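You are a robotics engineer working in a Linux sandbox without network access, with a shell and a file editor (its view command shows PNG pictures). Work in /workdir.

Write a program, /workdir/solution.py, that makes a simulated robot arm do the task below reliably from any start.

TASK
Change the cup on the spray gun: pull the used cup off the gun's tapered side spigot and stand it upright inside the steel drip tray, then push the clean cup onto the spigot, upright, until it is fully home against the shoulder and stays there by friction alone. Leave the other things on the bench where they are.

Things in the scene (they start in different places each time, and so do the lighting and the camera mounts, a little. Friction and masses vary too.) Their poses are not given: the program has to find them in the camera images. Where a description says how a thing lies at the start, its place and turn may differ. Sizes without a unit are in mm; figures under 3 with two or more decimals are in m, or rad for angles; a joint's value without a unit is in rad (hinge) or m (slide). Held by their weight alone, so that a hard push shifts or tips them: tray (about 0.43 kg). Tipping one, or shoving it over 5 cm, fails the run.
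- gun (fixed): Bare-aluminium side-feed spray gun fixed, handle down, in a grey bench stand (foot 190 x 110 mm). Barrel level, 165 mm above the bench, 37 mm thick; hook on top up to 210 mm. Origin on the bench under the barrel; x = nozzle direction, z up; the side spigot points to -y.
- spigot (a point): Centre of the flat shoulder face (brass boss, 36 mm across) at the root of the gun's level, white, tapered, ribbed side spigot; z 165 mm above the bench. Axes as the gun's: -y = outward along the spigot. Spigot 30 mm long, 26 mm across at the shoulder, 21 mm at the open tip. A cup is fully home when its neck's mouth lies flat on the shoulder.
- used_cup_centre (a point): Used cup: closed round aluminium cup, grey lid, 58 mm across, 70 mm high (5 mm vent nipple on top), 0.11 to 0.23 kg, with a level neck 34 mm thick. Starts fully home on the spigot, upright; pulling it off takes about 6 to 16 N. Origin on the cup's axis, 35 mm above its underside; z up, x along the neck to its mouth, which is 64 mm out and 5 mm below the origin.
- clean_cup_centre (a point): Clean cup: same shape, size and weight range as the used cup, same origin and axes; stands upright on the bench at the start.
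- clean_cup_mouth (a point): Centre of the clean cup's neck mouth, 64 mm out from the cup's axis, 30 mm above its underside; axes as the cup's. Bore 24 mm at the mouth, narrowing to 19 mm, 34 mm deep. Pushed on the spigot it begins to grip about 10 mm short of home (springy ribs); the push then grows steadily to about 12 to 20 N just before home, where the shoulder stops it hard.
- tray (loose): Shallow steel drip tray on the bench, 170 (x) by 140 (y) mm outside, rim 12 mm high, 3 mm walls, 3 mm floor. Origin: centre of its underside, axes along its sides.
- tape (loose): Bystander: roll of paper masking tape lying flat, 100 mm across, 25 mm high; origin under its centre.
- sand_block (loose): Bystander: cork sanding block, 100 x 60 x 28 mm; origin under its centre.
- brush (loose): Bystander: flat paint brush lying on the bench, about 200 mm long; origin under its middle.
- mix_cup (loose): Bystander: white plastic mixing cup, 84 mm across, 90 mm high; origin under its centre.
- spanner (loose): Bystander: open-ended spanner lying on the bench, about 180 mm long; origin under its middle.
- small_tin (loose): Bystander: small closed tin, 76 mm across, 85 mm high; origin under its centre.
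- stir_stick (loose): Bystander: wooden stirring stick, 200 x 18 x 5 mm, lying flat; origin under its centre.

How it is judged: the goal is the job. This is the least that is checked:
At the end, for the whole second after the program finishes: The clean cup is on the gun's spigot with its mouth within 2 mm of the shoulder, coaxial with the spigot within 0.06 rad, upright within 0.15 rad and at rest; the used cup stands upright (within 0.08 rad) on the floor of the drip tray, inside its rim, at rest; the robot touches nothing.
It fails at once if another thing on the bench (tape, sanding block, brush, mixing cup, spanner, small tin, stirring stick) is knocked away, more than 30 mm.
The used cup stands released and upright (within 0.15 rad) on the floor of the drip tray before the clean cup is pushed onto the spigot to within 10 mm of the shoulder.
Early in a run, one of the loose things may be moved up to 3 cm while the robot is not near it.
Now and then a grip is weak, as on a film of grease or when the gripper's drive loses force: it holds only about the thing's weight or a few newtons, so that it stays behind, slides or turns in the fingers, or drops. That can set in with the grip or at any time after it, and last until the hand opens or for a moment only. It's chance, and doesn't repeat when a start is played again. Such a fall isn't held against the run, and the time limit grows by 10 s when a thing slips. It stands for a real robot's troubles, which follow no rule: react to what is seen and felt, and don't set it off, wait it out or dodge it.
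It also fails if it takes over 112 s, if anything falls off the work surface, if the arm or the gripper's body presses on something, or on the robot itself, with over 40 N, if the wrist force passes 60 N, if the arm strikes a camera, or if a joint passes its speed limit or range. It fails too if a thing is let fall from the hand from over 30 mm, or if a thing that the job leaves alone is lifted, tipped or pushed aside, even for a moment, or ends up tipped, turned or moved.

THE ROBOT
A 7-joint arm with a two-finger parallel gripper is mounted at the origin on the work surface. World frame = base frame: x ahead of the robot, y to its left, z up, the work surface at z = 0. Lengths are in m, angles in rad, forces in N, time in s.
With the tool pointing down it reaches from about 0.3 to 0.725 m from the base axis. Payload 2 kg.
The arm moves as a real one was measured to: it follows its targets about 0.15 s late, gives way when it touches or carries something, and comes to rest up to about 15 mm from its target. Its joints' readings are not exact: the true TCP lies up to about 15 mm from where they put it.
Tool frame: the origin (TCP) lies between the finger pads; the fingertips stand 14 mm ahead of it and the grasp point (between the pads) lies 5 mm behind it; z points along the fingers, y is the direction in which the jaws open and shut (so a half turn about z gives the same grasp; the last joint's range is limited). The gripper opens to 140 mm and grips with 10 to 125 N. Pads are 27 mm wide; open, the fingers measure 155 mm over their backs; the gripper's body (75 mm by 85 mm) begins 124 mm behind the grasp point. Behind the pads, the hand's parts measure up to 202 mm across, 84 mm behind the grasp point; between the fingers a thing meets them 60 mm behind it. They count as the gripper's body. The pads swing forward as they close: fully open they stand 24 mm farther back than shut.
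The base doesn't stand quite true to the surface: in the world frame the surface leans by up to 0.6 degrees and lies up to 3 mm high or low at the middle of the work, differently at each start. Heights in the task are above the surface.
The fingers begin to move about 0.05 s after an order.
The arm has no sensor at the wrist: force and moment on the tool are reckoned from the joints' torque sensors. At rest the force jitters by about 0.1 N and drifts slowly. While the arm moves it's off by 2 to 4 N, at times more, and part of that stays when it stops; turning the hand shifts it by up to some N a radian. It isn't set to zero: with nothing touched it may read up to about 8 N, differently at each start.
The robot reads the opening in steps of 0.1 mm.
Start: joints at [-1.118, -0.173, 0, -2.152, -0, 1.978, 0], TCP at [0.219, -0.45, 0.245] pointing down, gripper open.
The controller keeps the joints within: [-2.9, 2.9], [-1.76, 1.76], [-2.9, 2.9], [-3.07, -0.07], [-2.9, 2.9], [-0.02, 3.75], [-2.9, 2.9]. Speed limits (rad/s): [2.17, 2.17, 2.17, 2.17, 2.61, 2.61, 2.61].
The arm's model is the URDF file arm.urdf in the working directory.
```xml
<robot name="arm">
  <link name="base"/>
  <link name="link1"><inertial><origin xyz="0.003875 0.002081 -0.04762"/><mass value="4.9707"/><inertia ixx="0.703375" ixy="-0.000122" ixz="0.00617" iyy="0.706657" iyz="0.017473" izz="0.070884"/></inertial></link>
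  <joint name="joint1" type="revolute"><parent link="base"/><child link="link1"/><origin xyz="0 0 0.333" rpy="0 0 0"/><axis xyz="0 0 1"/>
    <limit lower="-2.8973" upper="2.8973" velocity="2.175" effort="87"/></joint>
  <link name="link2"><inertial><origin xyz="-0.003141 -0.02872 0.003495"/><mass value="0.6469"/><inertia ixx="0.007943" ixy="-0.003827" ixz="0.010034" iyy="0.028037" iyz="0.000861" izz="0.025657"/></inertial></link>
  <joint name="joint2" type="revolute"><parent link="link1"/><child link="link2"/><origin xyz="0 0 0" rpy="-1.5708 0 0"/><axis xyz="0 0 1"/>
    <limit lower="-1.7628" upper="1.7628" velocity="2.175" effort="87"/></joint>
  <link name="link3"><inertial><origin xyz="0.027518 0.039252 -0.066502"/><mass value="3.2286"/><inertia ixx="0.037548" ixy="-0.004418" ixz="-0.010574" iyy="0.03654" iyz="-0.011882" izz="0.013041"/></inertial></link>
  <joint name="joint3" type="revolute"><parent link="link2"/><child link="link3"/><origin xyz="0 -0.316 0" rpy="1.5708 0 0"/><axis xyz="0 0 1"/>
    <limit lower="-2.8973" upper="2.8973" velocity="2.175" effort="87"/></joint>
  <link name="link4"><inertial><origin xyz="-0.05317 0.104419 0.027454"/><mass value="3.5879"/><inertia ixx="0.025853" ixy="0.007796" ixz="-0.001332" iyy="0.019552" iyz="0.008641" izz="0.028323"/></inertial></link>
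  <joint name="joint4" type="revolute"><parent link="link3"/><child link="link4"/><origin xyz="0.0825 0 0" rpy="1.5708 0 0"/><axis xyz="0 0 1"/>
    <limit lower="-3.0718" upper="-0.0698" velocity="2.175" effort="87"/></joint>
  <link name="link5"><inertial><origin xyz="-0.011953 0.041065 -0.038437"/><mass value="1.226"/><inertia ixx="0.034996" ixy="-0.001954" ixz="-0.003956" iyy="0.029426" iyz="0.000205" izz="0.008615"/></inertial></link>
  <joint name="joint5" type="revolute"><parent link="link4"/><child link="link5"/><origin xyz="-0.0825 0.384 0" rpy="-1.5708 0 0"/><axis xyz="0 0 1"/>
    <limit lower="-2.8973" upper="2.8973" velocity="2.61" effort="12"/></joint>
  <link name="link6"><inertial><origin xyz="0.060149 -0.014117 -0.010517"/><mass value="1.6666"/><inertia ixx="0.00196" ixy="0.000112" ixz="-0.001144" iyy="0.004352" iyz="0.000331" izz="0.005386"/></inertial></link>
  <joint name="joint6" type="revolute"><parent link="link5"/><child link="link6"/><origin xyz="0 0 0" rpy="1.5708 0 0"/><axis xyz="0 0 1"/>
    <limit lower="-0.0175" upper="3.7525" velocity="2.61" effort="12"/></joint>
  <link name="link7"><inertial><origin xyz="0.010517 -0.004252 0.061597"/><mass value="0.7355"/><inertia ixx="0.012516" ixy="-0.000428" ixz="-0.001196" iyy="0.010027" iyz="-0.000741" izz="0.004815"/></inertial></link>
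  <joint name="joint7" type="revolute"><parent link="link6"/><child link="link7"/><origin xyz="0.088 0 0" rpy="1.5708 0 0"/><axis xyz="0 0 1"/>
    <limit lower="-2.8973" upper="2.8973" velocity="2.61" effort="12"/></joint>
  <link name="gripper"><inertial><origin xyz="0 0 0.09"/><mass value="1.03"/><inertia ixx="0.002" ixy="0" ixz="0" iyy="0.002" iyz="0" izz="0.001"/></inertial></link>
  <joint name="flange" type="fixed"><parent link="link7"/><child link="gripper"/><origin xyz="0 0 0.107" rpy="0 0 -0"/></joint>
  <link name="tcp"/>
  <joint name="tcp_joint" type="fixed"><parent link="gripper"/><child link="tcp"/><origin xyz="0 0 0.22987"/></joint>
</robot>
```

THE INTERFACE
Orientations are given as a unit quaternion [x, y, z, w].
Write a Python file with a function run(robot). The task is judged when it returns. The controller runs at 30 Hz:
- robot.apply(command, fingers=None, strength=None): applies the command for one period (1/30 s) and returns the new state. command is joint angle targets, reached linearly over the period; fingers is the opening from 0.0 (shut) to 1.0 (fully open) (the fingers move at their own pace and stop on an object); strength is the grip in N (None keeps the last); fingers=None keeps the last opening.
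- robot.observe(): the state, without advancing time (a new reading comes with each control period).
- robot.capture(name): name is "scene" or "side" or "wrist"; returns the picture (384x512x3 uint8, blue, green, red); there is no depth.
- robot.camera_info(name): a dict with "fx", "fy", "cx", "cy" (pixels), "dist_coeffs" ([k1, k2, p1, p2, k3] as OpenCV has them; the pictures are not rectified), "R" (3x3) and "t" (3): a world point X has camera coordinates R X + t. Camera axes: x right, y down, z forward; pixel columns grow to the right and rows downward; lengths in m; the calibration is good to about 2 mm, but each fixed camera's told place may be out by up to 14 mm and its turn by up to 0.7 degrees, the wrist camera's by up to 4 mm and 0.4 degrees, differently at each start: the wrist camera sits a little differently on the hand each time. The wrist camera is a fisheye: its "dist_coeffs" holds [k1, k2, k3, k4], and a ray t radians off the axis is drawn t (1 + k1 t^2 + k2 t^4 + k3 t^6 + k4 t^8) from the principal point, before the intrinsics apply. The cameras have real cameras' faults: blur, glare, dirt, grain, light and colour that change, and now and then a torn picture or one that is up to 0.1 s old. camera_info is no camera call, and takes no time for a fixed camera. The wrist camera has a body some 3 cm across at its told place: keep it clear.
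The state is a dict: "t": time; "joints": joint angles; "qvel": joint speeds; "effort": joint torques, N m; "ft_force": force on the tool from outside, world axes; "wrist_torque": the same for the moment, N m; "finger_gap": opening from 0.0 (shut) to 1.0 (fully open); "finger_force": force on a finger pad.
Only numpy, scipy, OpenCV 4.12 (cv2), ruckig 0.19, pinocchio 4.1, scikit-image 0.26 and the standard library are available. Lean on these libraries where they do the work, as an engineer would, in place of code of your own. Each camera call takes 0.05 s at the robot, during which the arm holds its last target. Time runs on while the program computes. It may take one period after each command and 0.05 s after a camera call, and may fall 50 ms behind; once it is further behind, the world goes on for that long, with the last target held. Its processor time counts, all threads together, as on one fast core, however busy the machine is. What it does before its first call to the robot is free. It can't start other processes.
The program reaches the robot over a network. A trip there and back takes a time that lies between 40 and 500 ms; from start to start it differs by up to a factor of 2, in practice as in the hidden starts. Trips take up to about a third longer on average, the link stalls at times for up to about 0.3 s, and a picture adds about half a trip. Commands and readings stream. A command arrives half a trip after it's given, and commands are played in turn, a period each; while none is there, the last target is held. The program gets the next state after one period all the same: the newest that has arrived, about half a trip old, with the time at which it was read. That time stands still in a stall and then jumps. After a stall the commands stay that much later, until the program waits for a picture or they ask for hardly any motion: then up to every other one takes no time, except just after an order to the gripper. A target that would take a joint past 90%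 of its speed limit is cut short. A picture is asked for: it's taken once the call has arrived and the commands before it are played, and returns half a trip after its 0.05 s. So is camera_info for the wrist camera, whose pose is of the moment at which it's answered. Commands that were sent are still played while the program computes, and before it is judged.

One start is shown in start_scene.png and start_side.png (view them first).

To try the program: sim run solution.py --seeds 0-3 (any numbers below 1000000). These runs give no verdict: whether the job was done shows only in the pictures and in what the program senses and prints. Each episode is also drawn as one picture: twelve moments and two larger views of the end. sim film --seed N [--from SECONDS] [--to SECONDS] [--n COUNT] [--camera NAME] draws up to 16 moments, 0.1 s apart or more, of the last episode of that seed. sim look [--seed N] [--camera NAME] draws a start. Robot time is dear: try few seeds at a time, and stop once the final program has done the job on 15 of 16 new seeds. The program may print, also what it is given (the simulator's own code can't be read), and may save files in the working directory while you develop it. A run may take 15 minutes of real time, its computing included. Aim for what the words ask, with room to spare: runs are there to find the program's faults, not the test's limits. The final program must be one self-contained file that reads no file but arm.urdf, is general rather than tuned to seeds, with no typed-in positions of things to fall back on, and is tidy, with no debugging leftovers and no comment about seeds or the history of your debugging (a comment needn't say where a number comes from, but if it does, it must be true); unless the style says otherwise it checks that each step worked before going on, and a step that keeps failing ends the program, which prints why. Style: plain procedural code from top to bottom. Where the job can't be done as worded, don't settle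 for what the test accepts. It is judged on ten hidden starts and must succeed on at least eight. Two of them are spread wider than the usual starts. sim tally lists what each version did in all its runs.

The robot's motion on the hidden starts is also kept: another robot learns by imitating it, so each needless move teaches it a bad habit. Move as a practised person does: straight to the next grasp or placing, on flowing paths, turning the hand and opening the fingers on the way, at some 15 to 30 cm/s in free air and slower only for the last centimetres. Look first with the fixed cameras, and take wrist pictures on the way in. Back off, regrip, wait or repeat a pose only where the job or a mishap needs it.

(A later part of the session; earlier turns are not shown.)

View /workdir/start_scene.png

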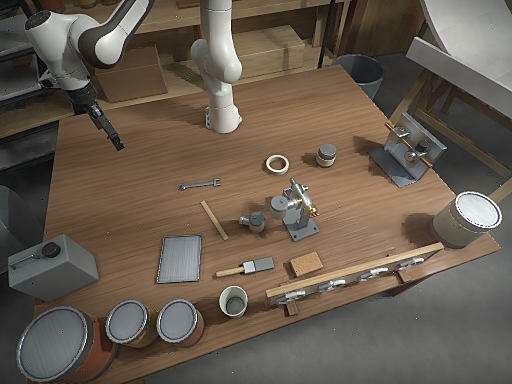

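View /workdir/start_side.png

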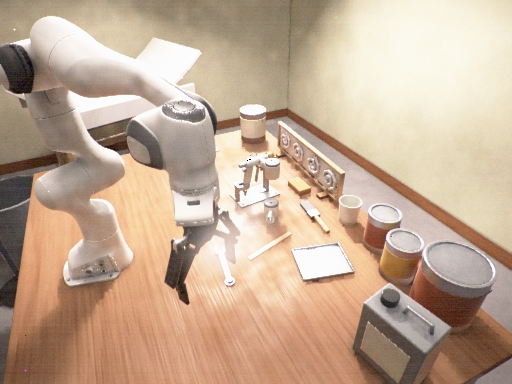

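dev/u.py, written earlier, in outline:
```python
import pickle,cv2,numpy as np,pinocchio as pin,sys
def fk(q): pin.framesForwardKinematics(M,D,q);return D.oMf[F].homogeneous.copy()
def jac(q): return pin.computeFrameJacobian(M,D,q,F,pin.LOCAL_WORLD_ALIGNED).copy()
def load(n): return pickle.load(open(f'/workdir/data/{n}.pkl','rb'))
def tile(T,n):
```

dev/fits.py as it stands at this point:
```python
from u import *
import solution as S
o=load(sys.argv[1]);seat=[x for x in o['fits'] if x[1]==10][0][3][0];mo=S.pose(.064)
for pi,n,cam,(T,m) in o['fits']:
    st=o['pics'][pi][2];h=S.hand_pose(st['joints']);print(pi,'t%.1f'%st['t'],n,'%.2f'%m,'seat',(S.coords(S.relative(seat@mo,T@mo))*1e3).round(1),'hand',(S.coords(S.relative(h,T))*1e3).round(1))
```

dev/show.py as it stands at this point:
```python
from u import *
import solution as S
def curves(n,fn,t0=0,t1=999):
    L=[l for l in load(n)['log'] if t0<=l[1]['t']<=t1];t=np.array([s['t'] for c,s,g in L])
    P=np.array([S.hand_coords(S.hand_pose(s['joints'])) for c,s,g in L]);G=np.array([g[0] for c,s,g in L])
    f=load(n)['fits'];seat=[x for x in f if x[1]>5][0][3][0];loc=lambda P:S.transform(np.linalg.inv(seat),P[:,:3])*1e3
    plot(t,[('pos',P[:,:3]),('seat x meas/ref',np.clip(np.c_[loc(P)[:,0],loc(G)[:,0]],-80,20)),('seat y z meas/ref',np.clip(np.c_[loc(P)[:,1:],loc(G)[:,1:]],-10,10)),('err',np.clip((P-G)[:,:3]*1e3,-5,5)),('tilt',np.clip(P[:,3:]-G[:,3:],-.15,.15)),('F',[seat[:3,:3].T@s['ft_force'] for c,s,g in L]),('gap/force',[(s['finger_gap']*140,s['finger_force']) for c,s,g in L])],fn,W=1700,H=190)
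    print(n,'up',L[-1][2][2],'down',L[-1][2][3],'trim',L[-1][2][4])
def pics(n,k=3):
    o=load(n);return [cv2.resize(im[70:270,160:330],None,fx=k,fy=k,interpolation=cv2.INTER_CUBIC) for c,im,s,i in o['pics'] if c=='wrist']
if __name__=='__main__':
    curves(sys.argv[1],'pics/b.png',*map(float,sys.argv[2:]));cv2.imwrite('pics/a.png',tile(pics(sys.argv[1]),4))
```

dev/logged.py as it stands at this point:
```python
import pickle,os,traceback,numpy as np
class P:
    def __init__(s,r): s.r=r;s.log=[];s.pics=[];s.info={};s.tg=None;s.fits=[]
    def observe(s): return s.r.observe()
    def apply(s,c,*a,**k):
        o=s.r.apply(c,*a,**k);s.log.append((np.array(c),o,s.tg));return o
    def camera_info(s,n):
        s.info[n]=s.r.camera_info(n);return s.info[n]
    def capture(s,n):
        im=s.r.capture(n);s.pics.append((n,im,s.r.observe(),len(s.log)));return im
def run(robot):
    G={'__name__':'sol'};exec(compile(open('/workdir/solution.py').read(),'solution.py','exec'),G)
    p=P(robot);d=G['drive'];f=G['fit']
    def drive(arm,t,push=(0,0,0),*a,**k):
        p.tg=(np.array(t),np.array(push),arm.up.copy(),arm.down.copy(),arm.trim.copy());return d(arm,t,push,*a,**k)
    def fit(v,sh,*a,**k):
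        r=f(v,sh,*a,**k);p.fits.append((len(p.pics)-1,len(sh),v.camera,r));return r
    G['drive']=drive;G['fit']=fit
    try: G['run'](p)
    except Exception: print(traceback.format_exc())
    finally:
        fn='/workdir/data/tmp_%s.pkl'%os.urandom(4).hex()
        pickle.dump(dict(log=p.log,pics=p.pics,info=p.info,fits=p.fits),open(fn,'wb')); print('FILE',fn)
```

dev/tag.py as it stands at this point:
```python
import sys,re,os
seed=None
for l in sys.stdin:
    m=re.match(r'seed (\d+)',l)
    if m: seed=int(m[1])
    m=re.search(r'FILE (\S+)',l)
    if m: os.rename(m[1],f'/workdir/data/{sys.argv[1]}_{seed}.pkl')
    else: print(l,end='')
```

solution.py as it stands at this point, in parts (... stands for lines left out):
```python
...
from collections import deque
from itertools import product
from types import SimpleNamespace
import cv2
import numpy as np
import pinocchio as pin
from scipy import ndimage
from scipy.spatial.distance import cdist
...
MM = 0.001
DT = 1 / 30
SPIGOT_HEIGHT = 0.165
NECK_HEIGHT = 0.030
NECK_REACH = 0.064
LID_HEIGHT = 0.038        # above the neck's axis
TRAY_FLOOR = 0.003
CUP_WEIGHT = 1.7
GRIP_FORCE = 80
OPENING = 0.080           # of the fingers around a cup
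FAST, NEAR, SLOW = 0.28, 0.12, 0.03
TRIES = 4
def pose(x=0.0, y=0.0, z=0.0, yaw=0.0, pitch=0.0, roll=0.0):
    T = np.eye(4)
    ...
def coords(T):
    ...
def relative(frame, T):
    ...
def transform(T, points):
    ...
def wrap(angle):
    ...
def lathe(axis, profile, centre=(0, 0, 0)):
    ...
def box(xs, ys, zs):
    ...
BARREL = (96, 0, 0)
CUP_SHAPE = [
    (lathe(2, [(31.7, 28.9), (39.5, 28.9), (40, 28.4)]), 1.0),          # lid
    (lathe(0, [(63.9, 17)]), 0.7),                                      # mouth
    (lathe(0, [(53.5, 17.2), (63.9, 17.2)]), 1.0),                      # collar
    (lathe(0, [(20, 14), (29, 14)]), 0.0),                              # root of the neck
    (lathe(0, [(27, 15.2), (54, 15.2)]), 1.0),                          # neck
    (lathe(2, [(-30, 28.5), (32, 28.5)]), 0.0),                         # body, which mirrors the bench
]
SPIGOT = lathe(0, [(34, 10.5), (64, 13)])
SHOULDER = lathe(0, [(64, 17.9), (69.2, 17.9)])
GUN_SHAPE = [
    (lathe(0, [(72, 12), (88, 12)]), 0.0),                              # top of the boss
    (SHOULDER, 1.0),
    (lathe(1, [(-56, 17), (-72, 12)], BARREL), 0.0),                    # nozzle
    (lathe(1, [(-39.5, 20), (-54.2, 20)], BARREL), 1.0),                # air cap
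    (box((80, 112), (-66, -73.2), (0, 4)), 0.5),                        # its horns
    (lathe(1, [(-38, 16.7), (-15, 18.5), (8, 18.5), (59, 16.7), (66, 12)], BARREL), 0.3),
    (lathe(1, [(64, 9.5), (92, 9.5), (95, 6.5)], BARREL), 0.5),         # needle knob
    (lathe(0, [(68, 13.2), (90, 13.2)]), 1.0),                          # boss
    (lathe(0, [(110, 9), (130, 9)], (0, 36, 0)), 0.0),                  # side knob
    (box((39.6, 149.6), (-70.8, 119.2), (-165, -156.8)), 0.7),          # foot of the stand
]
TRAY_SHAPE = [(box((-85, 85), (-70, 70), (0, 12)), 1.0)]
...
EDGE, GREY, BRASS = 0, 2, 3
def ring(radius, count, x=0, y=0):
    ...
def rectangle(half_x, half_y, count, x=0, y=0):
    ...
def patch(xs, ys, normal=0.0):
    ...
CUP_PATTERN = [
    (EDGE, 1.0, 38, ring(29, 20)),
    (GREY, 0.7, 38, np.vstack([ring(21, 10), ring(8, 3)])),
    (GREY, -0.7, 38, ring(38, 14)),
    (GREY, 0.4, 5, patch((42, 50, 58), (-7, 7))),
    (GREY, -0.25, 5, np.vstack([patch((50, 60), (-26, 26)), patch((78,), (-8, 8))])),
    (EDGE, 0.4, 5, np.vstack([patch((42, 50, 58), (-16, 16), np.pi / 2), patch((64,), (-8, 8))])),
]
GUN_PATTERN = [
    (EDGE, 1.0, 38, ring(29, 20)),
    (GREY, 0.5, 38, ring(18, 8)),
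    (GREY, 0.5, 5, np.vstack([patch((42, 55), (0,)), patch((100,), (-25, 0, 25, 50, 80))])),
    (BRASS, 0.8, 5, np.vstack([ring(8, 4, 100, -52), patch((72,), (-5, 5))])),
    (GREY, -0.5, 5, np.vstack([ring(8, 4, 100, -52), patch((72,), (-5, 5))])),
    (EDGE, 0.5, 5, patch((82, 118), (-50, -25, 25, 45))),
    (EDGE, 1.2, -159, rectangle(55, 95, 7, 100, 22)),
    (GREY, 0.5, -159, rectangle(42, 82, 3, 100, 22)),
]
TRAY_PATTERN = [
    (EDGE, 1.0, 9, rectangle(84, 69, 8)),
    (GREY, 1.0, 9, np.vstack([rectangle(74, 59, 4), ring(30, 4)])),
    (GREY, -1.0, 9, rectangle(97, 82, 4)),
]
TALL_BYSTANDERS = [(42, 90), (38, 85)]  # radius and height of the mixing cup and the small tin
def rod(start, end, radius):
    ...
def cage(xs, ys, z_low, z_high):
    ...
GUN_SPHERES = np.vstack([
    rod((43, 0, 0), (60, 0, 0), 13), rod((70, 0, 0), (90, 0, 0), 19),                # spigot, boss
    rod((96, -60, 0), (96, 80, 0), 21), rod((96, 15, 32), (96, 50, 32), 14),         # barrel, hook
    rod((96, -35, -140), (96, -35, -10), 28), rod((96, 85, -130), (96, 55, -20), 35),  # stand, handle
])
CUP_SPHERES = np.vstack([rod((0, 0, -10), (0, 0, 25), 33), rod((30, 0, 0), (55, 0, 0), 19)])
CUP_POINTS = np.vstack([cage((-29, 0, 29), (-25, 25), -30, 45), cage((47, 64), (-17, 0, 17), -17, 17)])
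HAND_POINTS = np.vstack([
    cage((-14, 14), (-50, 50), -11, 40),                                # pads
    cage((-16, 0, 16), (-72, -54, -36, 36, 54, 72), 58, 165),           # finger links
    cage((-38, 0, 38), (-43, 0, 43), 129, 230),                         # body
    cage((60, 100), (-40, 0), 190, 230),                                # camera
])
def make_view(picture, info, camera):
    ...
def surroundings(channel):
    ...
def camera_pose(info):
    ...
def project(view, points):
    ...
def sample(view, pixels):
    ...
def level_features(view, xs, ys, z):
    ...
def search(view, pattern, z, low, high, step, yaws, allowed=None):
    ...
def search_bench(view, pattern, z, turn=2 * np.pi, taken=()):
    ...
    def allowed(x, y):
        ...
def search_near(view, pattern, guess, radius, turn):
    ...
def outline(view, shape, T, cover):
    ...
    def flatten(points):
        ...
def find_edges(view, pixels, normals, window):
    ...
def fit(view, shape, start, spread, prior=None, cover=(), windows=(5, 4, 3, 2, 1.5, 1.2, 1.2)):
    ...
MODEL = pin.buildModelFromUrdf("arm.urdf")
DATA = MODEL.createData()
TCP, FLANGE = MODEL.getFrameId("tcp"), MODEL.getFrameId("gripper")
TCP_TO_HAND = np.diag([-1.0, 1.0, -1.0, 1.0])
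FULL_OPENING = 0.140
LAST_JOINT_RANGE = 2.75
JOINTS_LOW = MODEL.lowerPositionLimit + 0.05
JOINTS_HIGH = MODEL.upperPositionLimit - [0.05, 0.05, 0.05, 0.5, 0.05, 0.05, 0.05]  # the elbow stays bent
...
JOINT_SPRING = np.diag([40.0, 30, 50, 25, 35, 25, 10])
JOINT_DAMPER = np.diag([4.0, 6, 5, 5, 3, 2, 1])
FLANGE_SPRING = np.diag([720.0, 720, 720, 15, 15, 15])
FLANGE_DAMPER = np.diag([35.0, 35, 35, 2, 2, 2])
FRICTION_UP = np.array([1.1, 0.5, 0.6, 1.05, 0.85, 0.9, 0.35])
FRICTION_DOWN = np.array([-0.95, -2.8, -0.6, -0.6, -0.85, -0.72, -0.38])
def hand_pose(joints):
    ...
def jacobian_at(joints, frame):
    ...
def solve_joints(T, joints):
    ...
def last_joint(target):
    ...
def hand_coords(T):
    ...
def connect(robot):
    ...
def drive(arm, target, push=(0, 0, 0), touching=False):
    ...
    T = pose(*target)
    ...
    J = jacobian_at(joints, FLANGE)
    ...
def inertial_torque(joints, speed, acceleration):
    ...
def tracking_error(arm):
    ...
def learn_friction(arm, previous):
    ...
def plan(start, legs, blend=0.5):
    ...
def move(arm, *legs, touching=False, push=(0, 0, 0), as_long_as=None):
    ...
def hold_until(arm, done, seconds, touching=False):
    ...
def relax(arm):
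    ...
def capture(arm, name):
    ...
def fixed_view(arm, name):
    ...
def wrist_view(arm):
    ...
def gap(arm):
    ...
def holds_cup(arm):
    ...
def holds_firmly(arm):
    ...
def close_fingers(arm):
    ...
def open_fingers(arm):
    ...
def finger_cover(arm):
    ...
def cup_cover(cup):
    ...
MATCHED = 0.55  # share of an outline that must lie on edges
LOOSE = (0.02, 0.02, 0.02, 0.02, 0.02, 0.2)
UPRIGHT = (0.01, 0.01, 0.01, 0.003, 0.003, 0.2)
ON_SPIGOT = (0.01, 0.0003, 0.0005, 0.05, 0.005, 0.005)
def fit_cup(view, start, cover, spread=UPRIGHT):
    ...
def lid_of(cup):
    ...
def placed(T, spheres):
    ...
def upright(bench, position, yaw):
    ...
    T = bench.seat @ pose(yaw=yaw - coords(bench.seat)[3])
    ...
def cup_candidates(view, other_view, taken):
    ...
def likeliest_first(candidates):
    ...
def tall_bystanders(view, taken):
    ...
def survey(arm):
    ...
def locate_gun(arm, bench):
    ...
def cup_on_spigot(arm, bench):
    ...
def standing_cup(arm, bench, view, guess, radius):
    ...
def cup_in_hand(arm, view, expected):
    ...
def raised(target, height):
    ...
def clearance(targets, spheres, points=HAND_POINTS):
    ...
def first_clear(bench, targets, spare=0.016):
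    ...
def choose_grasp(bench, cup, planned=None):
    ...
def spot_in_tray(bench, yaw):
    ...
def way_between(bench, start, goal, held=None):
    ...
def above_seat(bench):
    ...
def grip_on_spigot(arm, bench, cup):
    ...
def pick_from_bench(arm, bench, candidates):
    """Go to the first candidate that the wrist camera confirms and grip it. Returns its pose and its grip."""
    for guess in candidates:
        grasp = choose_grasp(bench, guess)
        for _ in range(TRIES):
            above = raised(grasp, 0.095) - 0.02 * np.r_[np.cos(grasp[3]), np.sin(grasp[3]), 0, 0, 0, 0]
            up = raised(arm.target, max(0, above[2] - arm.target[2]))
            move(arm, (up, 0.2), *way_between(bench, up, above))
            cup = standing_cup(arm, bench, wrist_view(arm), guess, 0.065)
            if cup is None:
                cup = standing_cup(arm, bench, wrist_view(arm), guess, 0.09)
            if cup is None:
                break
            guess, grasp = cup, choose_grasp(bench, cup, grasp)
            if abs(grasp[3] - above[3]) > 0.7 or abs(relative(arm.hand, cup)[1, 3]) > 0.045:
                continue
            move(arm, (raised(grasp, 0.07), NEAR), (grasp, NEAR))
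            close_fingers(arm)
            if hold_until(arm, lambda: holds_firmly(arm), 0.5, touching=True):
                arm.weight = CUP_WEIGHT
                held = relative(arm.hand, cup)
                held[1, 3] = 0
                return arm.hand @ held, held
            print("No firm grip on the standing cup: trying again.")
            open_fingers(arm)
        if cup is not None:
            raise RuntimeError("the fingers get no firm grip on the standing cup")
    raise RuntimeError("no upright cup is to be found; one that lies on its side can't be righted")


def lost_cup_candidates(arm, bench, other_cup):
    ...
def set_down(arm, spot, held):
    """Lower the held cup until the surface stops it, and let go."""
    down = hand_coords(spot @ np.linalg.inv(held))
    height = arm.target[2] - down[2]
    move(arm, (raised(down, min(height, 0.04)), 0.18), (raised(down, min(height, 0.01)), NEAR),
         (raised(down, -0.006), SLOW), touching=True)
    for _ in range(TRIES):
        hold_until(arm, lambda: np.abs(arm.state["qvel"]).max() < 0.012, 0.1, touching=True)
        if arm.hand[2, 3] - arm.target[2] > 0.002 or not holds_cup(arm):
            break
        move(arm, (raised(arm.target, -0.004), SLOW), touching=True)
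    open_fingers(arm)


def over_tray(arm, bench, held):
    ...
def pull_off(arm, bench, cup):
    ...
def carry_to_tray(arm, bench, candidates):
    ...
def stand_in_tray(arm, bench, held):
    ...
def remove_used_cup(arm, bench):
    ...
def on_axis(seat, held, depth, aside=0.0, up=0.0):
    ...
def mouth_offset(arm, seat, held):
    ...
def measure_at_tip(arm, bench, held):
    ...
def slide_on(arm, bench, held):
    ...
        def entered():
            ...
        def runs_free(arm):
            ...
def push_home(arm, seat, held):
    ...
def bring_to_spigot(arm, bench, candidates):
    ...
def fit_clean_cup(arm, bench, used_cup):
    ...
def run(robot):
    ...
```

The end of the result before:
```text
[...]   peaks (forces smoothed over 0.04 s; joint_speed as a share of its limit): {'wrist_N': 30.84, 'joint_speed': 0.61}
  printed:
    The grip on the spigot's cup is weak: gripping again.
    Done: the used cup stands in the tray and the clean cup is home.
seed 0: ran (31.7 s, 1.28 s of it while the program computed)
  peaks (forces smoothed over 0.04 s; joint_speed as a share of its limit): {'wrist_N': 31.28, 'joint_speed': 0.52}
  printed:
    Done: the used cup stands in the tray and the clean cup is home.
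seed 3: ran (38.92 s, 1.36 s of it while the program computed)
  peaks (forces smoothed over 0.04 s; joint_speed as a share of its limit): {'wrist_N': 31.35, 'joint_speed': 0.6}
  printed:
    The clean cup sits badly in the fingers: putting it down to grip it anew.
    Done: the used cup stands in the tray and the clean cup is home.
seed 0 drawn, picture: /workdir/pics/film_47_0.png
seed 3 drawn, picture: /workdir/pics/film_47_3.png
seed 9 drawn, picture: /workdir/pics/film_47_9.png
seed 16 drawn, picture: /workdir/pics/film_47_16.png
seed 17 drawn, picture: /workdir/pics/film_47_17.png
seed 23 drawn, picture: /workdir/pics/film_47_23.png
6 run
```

```bash
cd /workdir; cat > dev/grip.py <<'E'
from u import *
for n in sys.argv[1:]:
    last=None;out=[]
    for c,s,g in load(n)['log']:
        k=(round(s['finger_gap']*140,1),round(s['finger_force']))
        if last is None or abs(k[1]-last[1])>3 or abs(k[0]-last[0])>15: out.append('%.2f:%s/%s'%(s['t'],*k));last=k
    print(n,' '.join(out))
E
python3 dev/grip.py c_17 c_23 c_3 c_9; python3 dev/fits.py c_3 | awk '$1>=6' | cut -c1-140; python3 dev/show.py c_3
```

View /workdir/pics/b.png

View /workdir/pics/film_47_17.png

```text
c_17 1.82:140.0/0 2.27:121.8/0 2.36:101.0/0 5.72:81.2/0 7.39:57.7/9 8.23:60.0/0 8.32:78.8/0 8.98:57.8/5 9.89:65.7/0 10.64:56.0/80 17.48:80.0/0 22.74:57.7/4 22.77:55.7/80 23.00:56.1/59 23.01:56.5/49 23.04:56.9/33 23.07:57.0/29 25.35:58.0/5 25.38:65.0/0 30.16:56.5/51 30.19:55.8/80 40.22:56.7/42 40.25:63.6/0 40.32:78.8/0
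c_23 1.88:140.0/0 2.33:124.0/0 2.41:103.0/0 5.89:82.2/0 7.50:57.7/8 8.33:63.6/0 8.41:79.3/0 9.13:56.0/80 15.99:80.0/0 20.99:59.8/0 21.02:56.0/80 30.43:59.9/0 30.49:76.2/0
c_3 1.43:140.0/0 1.75:121.8/0 1.82:103.0/0 5.30:82.2/0 7.00:56.2/80 13.68:60.3/0 14.11:80.0/0 19.28:57.8/4 19.33:56.2/80 19.55:56.6/59 19.57:57.3/25 19.59:57.6/15 19.62:57.7/10 19.97:57.7/5 20.43:57.4/9 21.70:65.7/0 25.34:56.1/80 35.79:57.0/36 35.83:64.1/0 35.91:79.7/0
c_9 1.57:140.0/0 1.91:119.7/0 2.00:100.5/0 5.78:80.7/0 7.47:56.1/80 13.22:80.0/0 17.57:63.9/0 17.61:56.7/62 17.66:56.3/80 25.93:58.5/0 26.01:78.1/0
6 t17.5 6 0.87 seat [ -145.6    11.3  -136.9 -2098.7     0.1     0. ] hand [ -2.4  -6.7 -93.7 -53.9  -9.6  -7.5]
6 t17.5 6 0.88 seat [ -145.6    11.3  -136.9 -2098.4     0.1     0. ] hand [ -2.4  -6.7 -93.8 -53.6  -9.6  -7.5]
6 t17.5 6 0.88 seat [ -145.5    11.3  -137.  -2097.7     0.1     0. ] hand [ -2.5  -6.7 -93.8 -52.8  -9.6  -7.5]
6 t17.5 6 0.75 seat [ -152.5    16.5  -137.7 -2234.2     0.1    -0.1] hand [  -2.8   -6.6  -94.5 -189.4  -10.6   -6.2]
6 t17.5 6 0.74 seat [ -140.3     8.6  -137.1 -2006.3     0.      0.1] hand [ -2.5  -6.6 -93.9  38.5  -9.   -8.3]
6 t17.5 6 0.71 seat [ -157.     20.1  -137.4 -2324.8     0.      0. ] hand [  -2.6   -6.6  -94.2 -280.   -11.2   -5.1]
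6 t17.5 6 0.70 seat [ -132.5     5.7  -137.4 -1877.9    -0.1     0.1] hand [ -2.6  -6.6 -94.2 166.9  -8.   -9.4]
7 t23.4 6 0.95 seat [ -144.3     9.7  -134.6 -2098.6    -0.7     0.1] hand [ 21.9   2.  -92.3  -0.2  -3.2   4.6]
7 t23.4 6 0.94 seat [ -144.3     9.7  -134.6 -2098.8    -0.6     0.1] hand [ 21.9   2.1 -92.3  -0.4  -3.2   4.6]
7 t23.4 6 0.95 seat [ -144.2     9.7  -134.6 -2098.3    -0.6     0. ] hand [ 21.9   2.  -92.3   0.1  -3.2   4.6]
7 t23.4 6 0.71 seat [ -150.9    14.8  -135.8 -2230.2    -0.4    -0.1] hand [  21.4    2.1  -93.6 -131.8   -2.3    4.8]
7 t23.4 6 0.73 seat [ -136.4     6.4  -136.2 -1968.8    -0.4    -0. ] hand [ 21.3   2.2 -93.9 129.6  -3.5   4.2]
7 t23.4 6 0.72 seat [ -151.3    15.   -135.5 -2236.7    -0.4    -0. ] hand [  21.5    2.1  -93.3 -138.3   -2.3    4.8]
7 t23.4 6 0.73 seat [ -130.8     4.7  -137.  -1879.9     0.      0.1] hand [ 20.9   2.3 -94.7 218.5  -3.4   4. ]
8 t30.0 6 0.88 seat [-41.    1.8  -2.5  13.2   2.4   2. ] hand [-2.3  0.9  0.1 15.6  4.6 -4.2]
8 t30.0 6 0.88 seat [-41.    1.8  -2.5  13.5   2.4   2. ] hand [-2.3  0.9  0.1 15.9  4.7 -4.2]
8 t30.0 6 0.88 seat [-41.    1.9  -2.6  13.    2.4   2.1] hand [-2.3  0.9  0.  15.4  4.6 -4.2]
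8 t30.0 6 0.62 seat [-41.1  -2.3  -2.4 -50.3   2.5   1.8] hand [ -2.3   0.8   0.2 -47.8   4.4  -4.6]
8 t30.0 6 0.64 seat [-41.9  10.6  -2.9 148.5   1.9   2.5] hand [ -2.5   1.   -0.3 151.    4.9  -3.4]
8 t30.0 6 0.51 seat [ -42.8  -11.    -3.5 -188.6    2.7    1.4] hand [  -2.9    0.9   -0.9 -186.2    3.6   -5.2]
8 t30.0 6 0.59 seat [-42.7  14.   -3.  204.6   1.7   2.5] hand [ -2.6   0.9  -0.4 207.1   5.1  -3.2]
8 t30.0 11 0.85 seat [ 0.3 -0.4  0.1 -0.4  6.5  0.3] hand [39.  -0.3  2.8  2.   8.7 -5.9]
9 t37.4 10 0.80 seat [-1.7  0.3 -2.8 -2.3  4.9 -1. ] hand [ 25.1  -0.1 -88.1   0.3   0.8  -0.5]
9 t37.4 6 0.90 seat [-3.4 -0.  -2.4 -4.3  4.9 15.2] hand [ 23.5  -0.2 -87.7  -1.7   0.9  15.8]
c_3 up [1.0277 0.6789 0.5098 0.8137 0.7502 1.1033 0.3649] down [-0.9622 -3.5021 -0.5575 -0.5044 -0.8838 -0.814  -0.3731] trim [ 0.2105 -0.2592 -0.0928  0.7336 -0.1262  0.124   0.0297]
```

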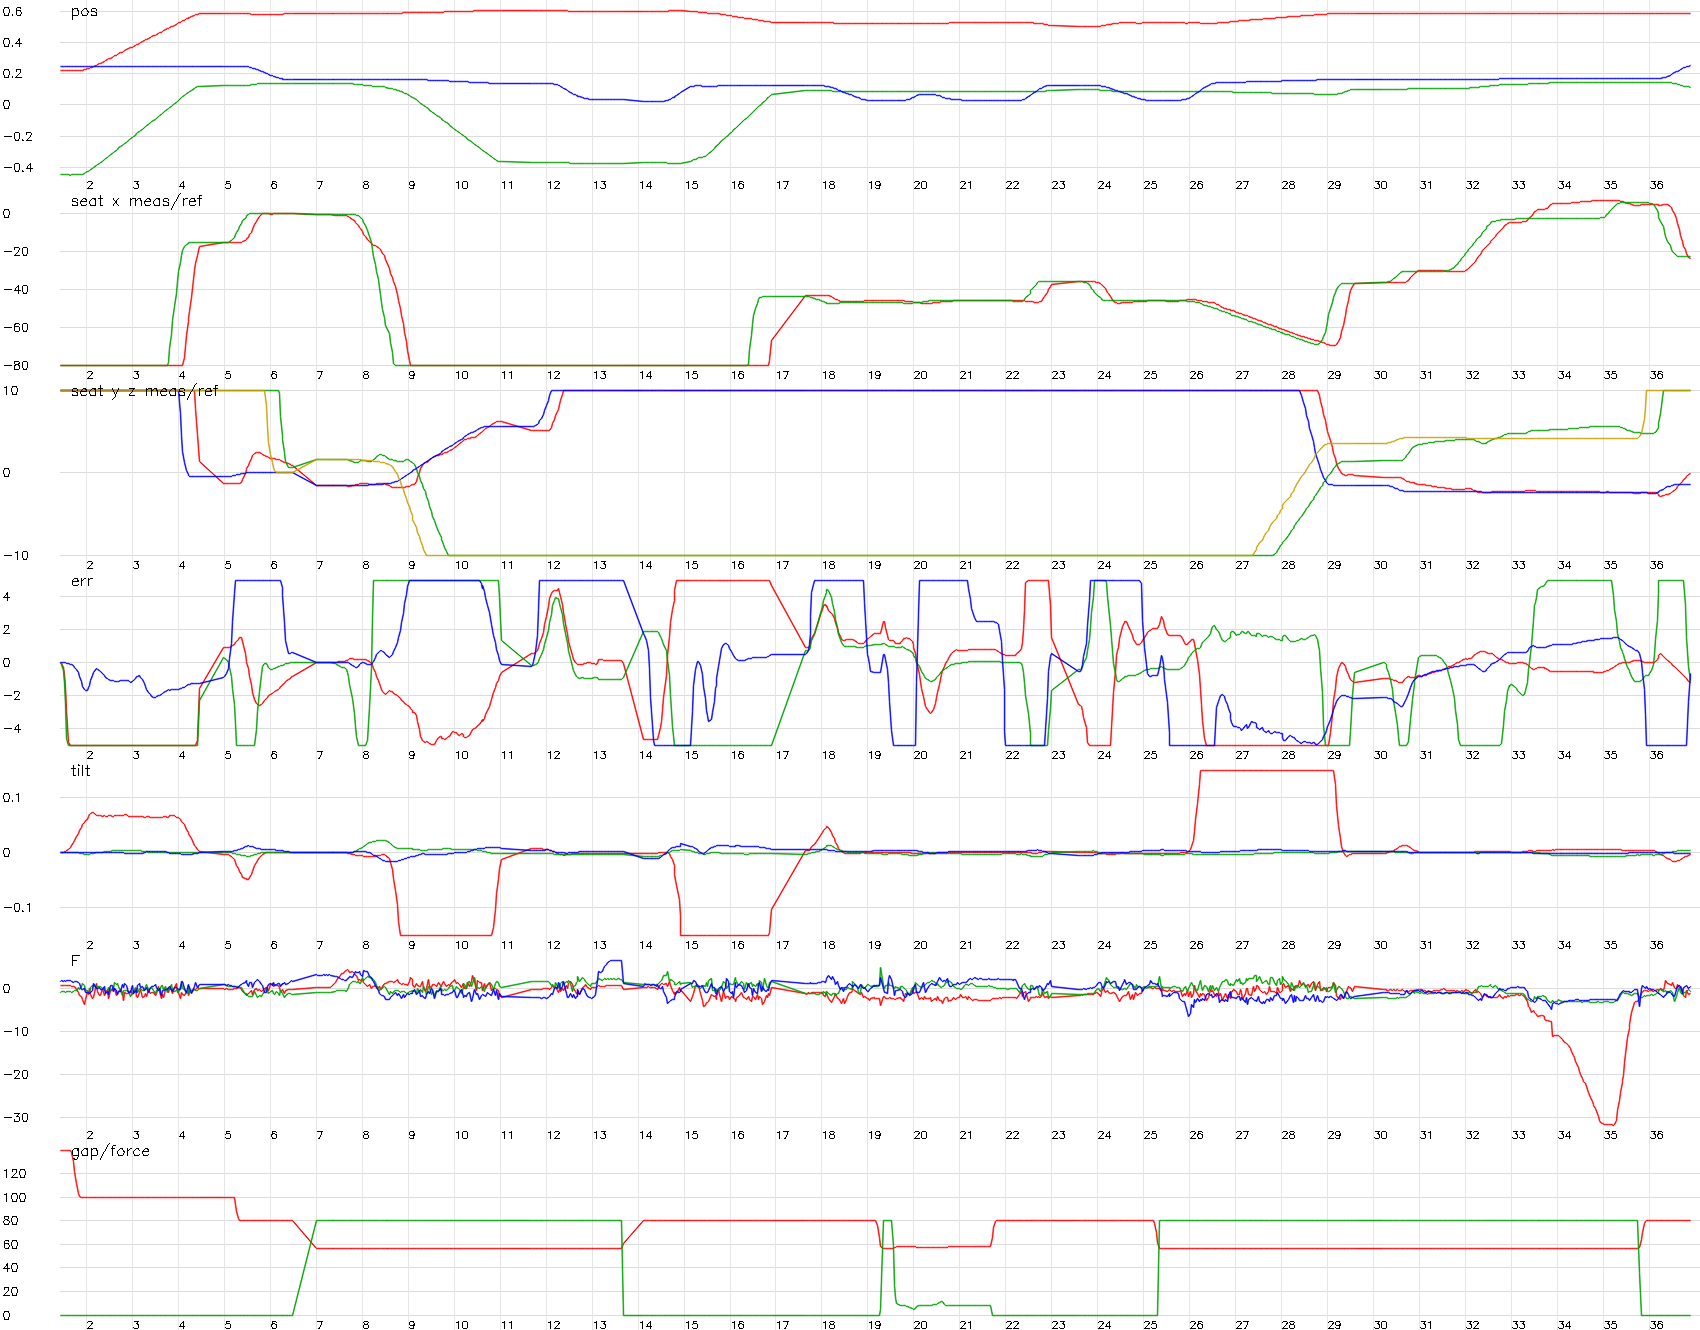

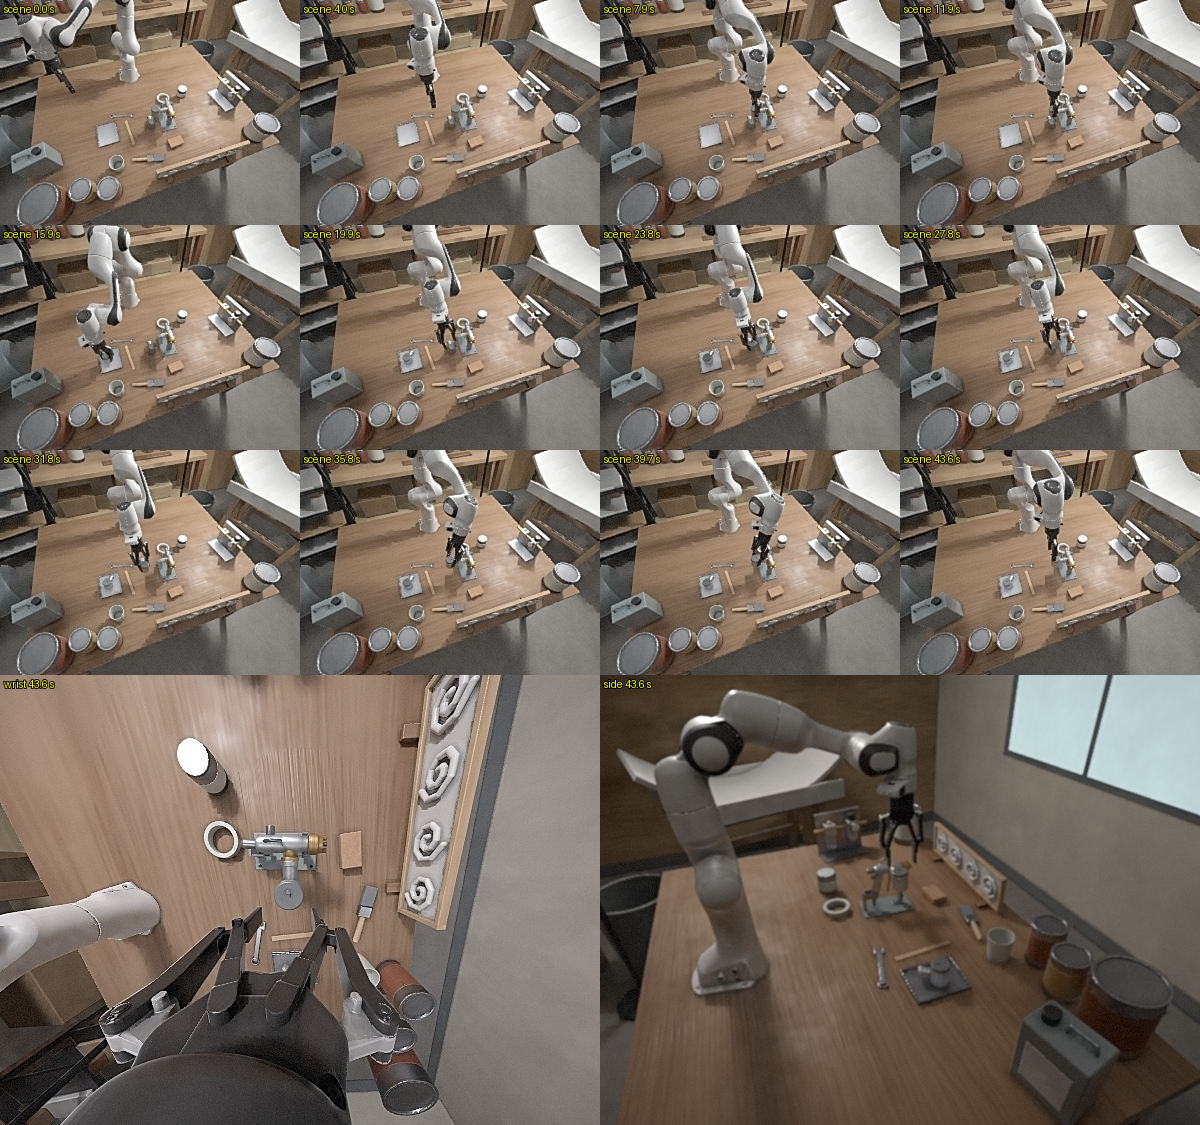

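```bash
cd /workdir; python3 - <<'E'
exec(open('dev/ed.py').read())
rep('''            up = raised(arm.target, max(0, above[2] - arm.target[2]))
            move(arm, (up, 0.2), *way_between(bench, up, above))
''','''            astride = np.linalg.norm((arm.target - grasp)[:3]) < 0.02 and abs(arm.target - grasp)[3] < 0.3
            if not astride:
                up = raised(arm.target, max(0, above[2] - arm.target[2]))
                move(arm, (up, 0.2), *way_between(bench, up, above))
''')
rep("            move(arm, (raised(grasp, 0.07), NEAR), (grasp, NEAR))","            move(arm, (raised(grasp, 0 if astride else 0.07), NEAR), (grasp, NEAR))")
rep('''        move(arm, (raised(arm.target, -0.004), SLOW), touching=True)
''','''        move(arm, (raised(arm.target, -0.004), SLOW), touching=True)
    relax(arm)
''')
save()
E
sim run dev/logged.py --seeds 100-109 | python3 dev/tag.py d | grep -v drawn; python3 dev/grip.py d_10{0..9}
```

```text
seed 100: ran (28.85 s, 1.31 s of it while the program computed)
  peaks (forces smoothed over 0.04 s; joint_speed as a share of its limit): {'wrist_N': 31.01, 'joint_speed': 0.47}
  printed:
    Done: the used cup stands in the tray and the clean cup is home.
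seed 101: ran (33.33 s, 1.32 s of it while the program computed)
  peaks (forces smoothed over 0.04 s; joint_speed as a share of its limit): {'wrist_N': 33.08, 'joint_speed': 0.61}
  printed:
    Done: the used cup stands in the tray and the clean cup is home.
seed 102: ran (44.06 s, 1.62 s of it while the program computed)
  peaks (forces smoothed over 0.04 s; joint_speed as a share of its limit): {'wrist_N': 38.51, 'joint_speed': 0.6}
  printed:
    The clean cup sits badly in the fingers: putting it down to grip it anew.
    The clean cup sits badly in the fingers: putting it down to grip it anew.
    Done: the used cup stands in the tray and the clean cup is home.
seed 103: ran (29.27 s, 1.28 s of it while the program computed)
  peaks (forces smoothed over 0.04 s; joint_speed as a share of its limit): {'wrist_N': 32.31, 'joint_speed': 0.36}
  printed:
    Done: the used cup stands in the tray and the clean cup is home.
seed 104: ran (33.65 s, 1.23 s of it while the program computed)
  peaks (forces smoothed over 0.04 s; joint_speed as a share of its limit): {'wrist_N': 30.4, 'joint_speed': 0.58}
  printed:
    Done: the used cup stands in the tray and the clean cup is home.
seed 105: ran (33.07 s, 1.27 s of it while the program computed)
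  peaks (forces smoothed over 0.04 s; joint_speed as a share of its limit): {'wrist_N': 30.6, 'joint_speed': 0.68}
  printed:
    Done: the used cup stands in the tray and the clean cup is home.
seed 106: ran (35.0 s, 1.41 s of it while the program computed)
  peaks (forces smoothed over 0.04 s; joint_speed as a share of its limit): {'wrist_N': 31.65, 'joint_speed': 0.56}
  printed:
    The grip on the spigot's cup is weak: gripping again.
    The clean cup sits badly in the fingers: putting it down to grip it anew.
    Done: the used cup stands in the tray and the clean cup is home.
seed 107: ran (29.95 s, 1.27 s of it while the program computed)
  peaks (forces smoothed over 0.04 s; joint_speed as a share of its limit): {'wrist_N': 32.38, 'joint_speed': 0.49}
  printed:
    Done: the used cup stands in the tray and the clean cup is home.
seed 108: ran (29.0 s, 1.27 s of it while the program computed)
  peaks (forces smoothed over 0.04 s; joint_speed as a share of its limit): {'wrist_N': 31.23, 'joint_speed': 0.42}
  printed:
    Done: the used cup stands in the tray and the clean cup is home.
seed 109: ran (37.57 s, 1.3 s of it while the program computed)
  peaks (forces smoothed over 0.04 s; joint_speed as a share of its limit): {'wrist_N': 32.29, 'joint_speed': 0.6}
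  printed:
    Done: the used cup stands in the tray and the clean cup is home.
10 run
d_100 1.50:140.0/0 1.84:124.0/0 1.93:101.8/0 5.40:82.2/0 7.12:56.1/80 12.38:57.0/37 12.84:80.0/0 17.34:63.9/0 17.38:56.6/58 17.41:56.1/80 25.73:57.0/36 25.77:64.1/0 25.88:79.9/0
d_101 1.77:140.0/0 2.19:117.6/0 2.27:101.0/0 6.00:80.7/0 7.72:56.1/80 14.23:80.0/0 19.87:57.7/5 19.90:56.1/80 30.13:60.1/0 30.20:76.4/0
d_102 1.87:140.0/0 2.37:119.7/0 2.45:101.0/0 5.92:82.2/0 7.97:56.3/80 14.71:80.0/0 19.51:59.8/0 19.54:56.2/80 19.80:56.9/46 19.82:57.0/38 19.89:57.2/34 23.02:80.0/0 24.13:63.9/0 24.17:56.7/63 24.20:56.3/80 24.44:57.2/33 24.47:57.5/21 24.50:57.5/17 24.96:57.6/13 25.07:57.5/9 25.13:57.2/14 25.20:53.9/85 26.14:53.9/89 26.52:58.1/3 26.58:74.3/0 30.21:56.2/80 40.92:60.3/0 41.02:79.3/0
d_103 1.70:140.0/0 2.03:119.7/0 2.10:103.0/0 5.61:82.2/0 7.62:56.1/80 12.57:57.0/36 13.03:80.0/0 17.59:63.9/0 17.62:56.6/57 17.66:56.1/80 26.27:60.1/0 26.33:76.4/0
d_104 1.81:140.0/0 2.30:121.8/0 2.38:103.0/0 6.02:82.2/0 7.82:56.1/80 15.36:80.0/0 20.24:57.7/5 20.27:56.1/80 30.52:57.0/36 30.59:72.2/0
d_105 1.45:140.0/0 1.76:121.8/0 1.87:100.3/0 5.52:80.4/0 7.28:56.1/80 14.82:80.0/0 19.26:63.9/0 19.29:56.7/61 19.32:56.2/80 30.12:76.6/0
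d_106 1.67:140.0/0 1.98:121.8/0 2.07:101.0/0 5.92:83.9/0 7.59:57.3/26 8.23:63.2/0 8.30:78.5/0 8.89:56.0/80 15.34:80.0/0 19.60:59.8/2 19.63:56.1/80 20.20:57.3/26 20.23:57.5/17 20.32:55.8/87 20.37:55.8/82 22.53:59.8/0 22.60:76.0/0 24.32:56.1/80 31.98:57.0/36 32.02:66.1/0
d_107 1.48:140.0/0 1.82:124.0/0 1.90:105.2/0 5.53:88.1/0 7.37:56.2/80 13.76:57.2/34 13.78:60.3/0 14.20:80.0/0 18.33:61.9/0 18.39:56.2/80 26.96:58.4/0 27.05:78.9/0
d_108 1.55:140.0/0 1.93:117.6/0 2.02:100.2/0 5.22:83.9/0 6.98:56.2/80 10.32:57.3/27 10.36:57.5/18 10.42:55.9/81 13.73:80.0/0 18.23:56.7/60 18.27:56.2/80 25.94:58.5/0 26.02:76.5/0
d_109 2.10:140.0/0 2.56:119.7/0 2.62:103.0/0 6.92:83.9/0 8.71:56.1/80 16.97:80.0/0 22.20:63.9/0 22.23:56.6/59 22.26:56.2/80 34.37:57.2/34 34.41:66.1/0
```

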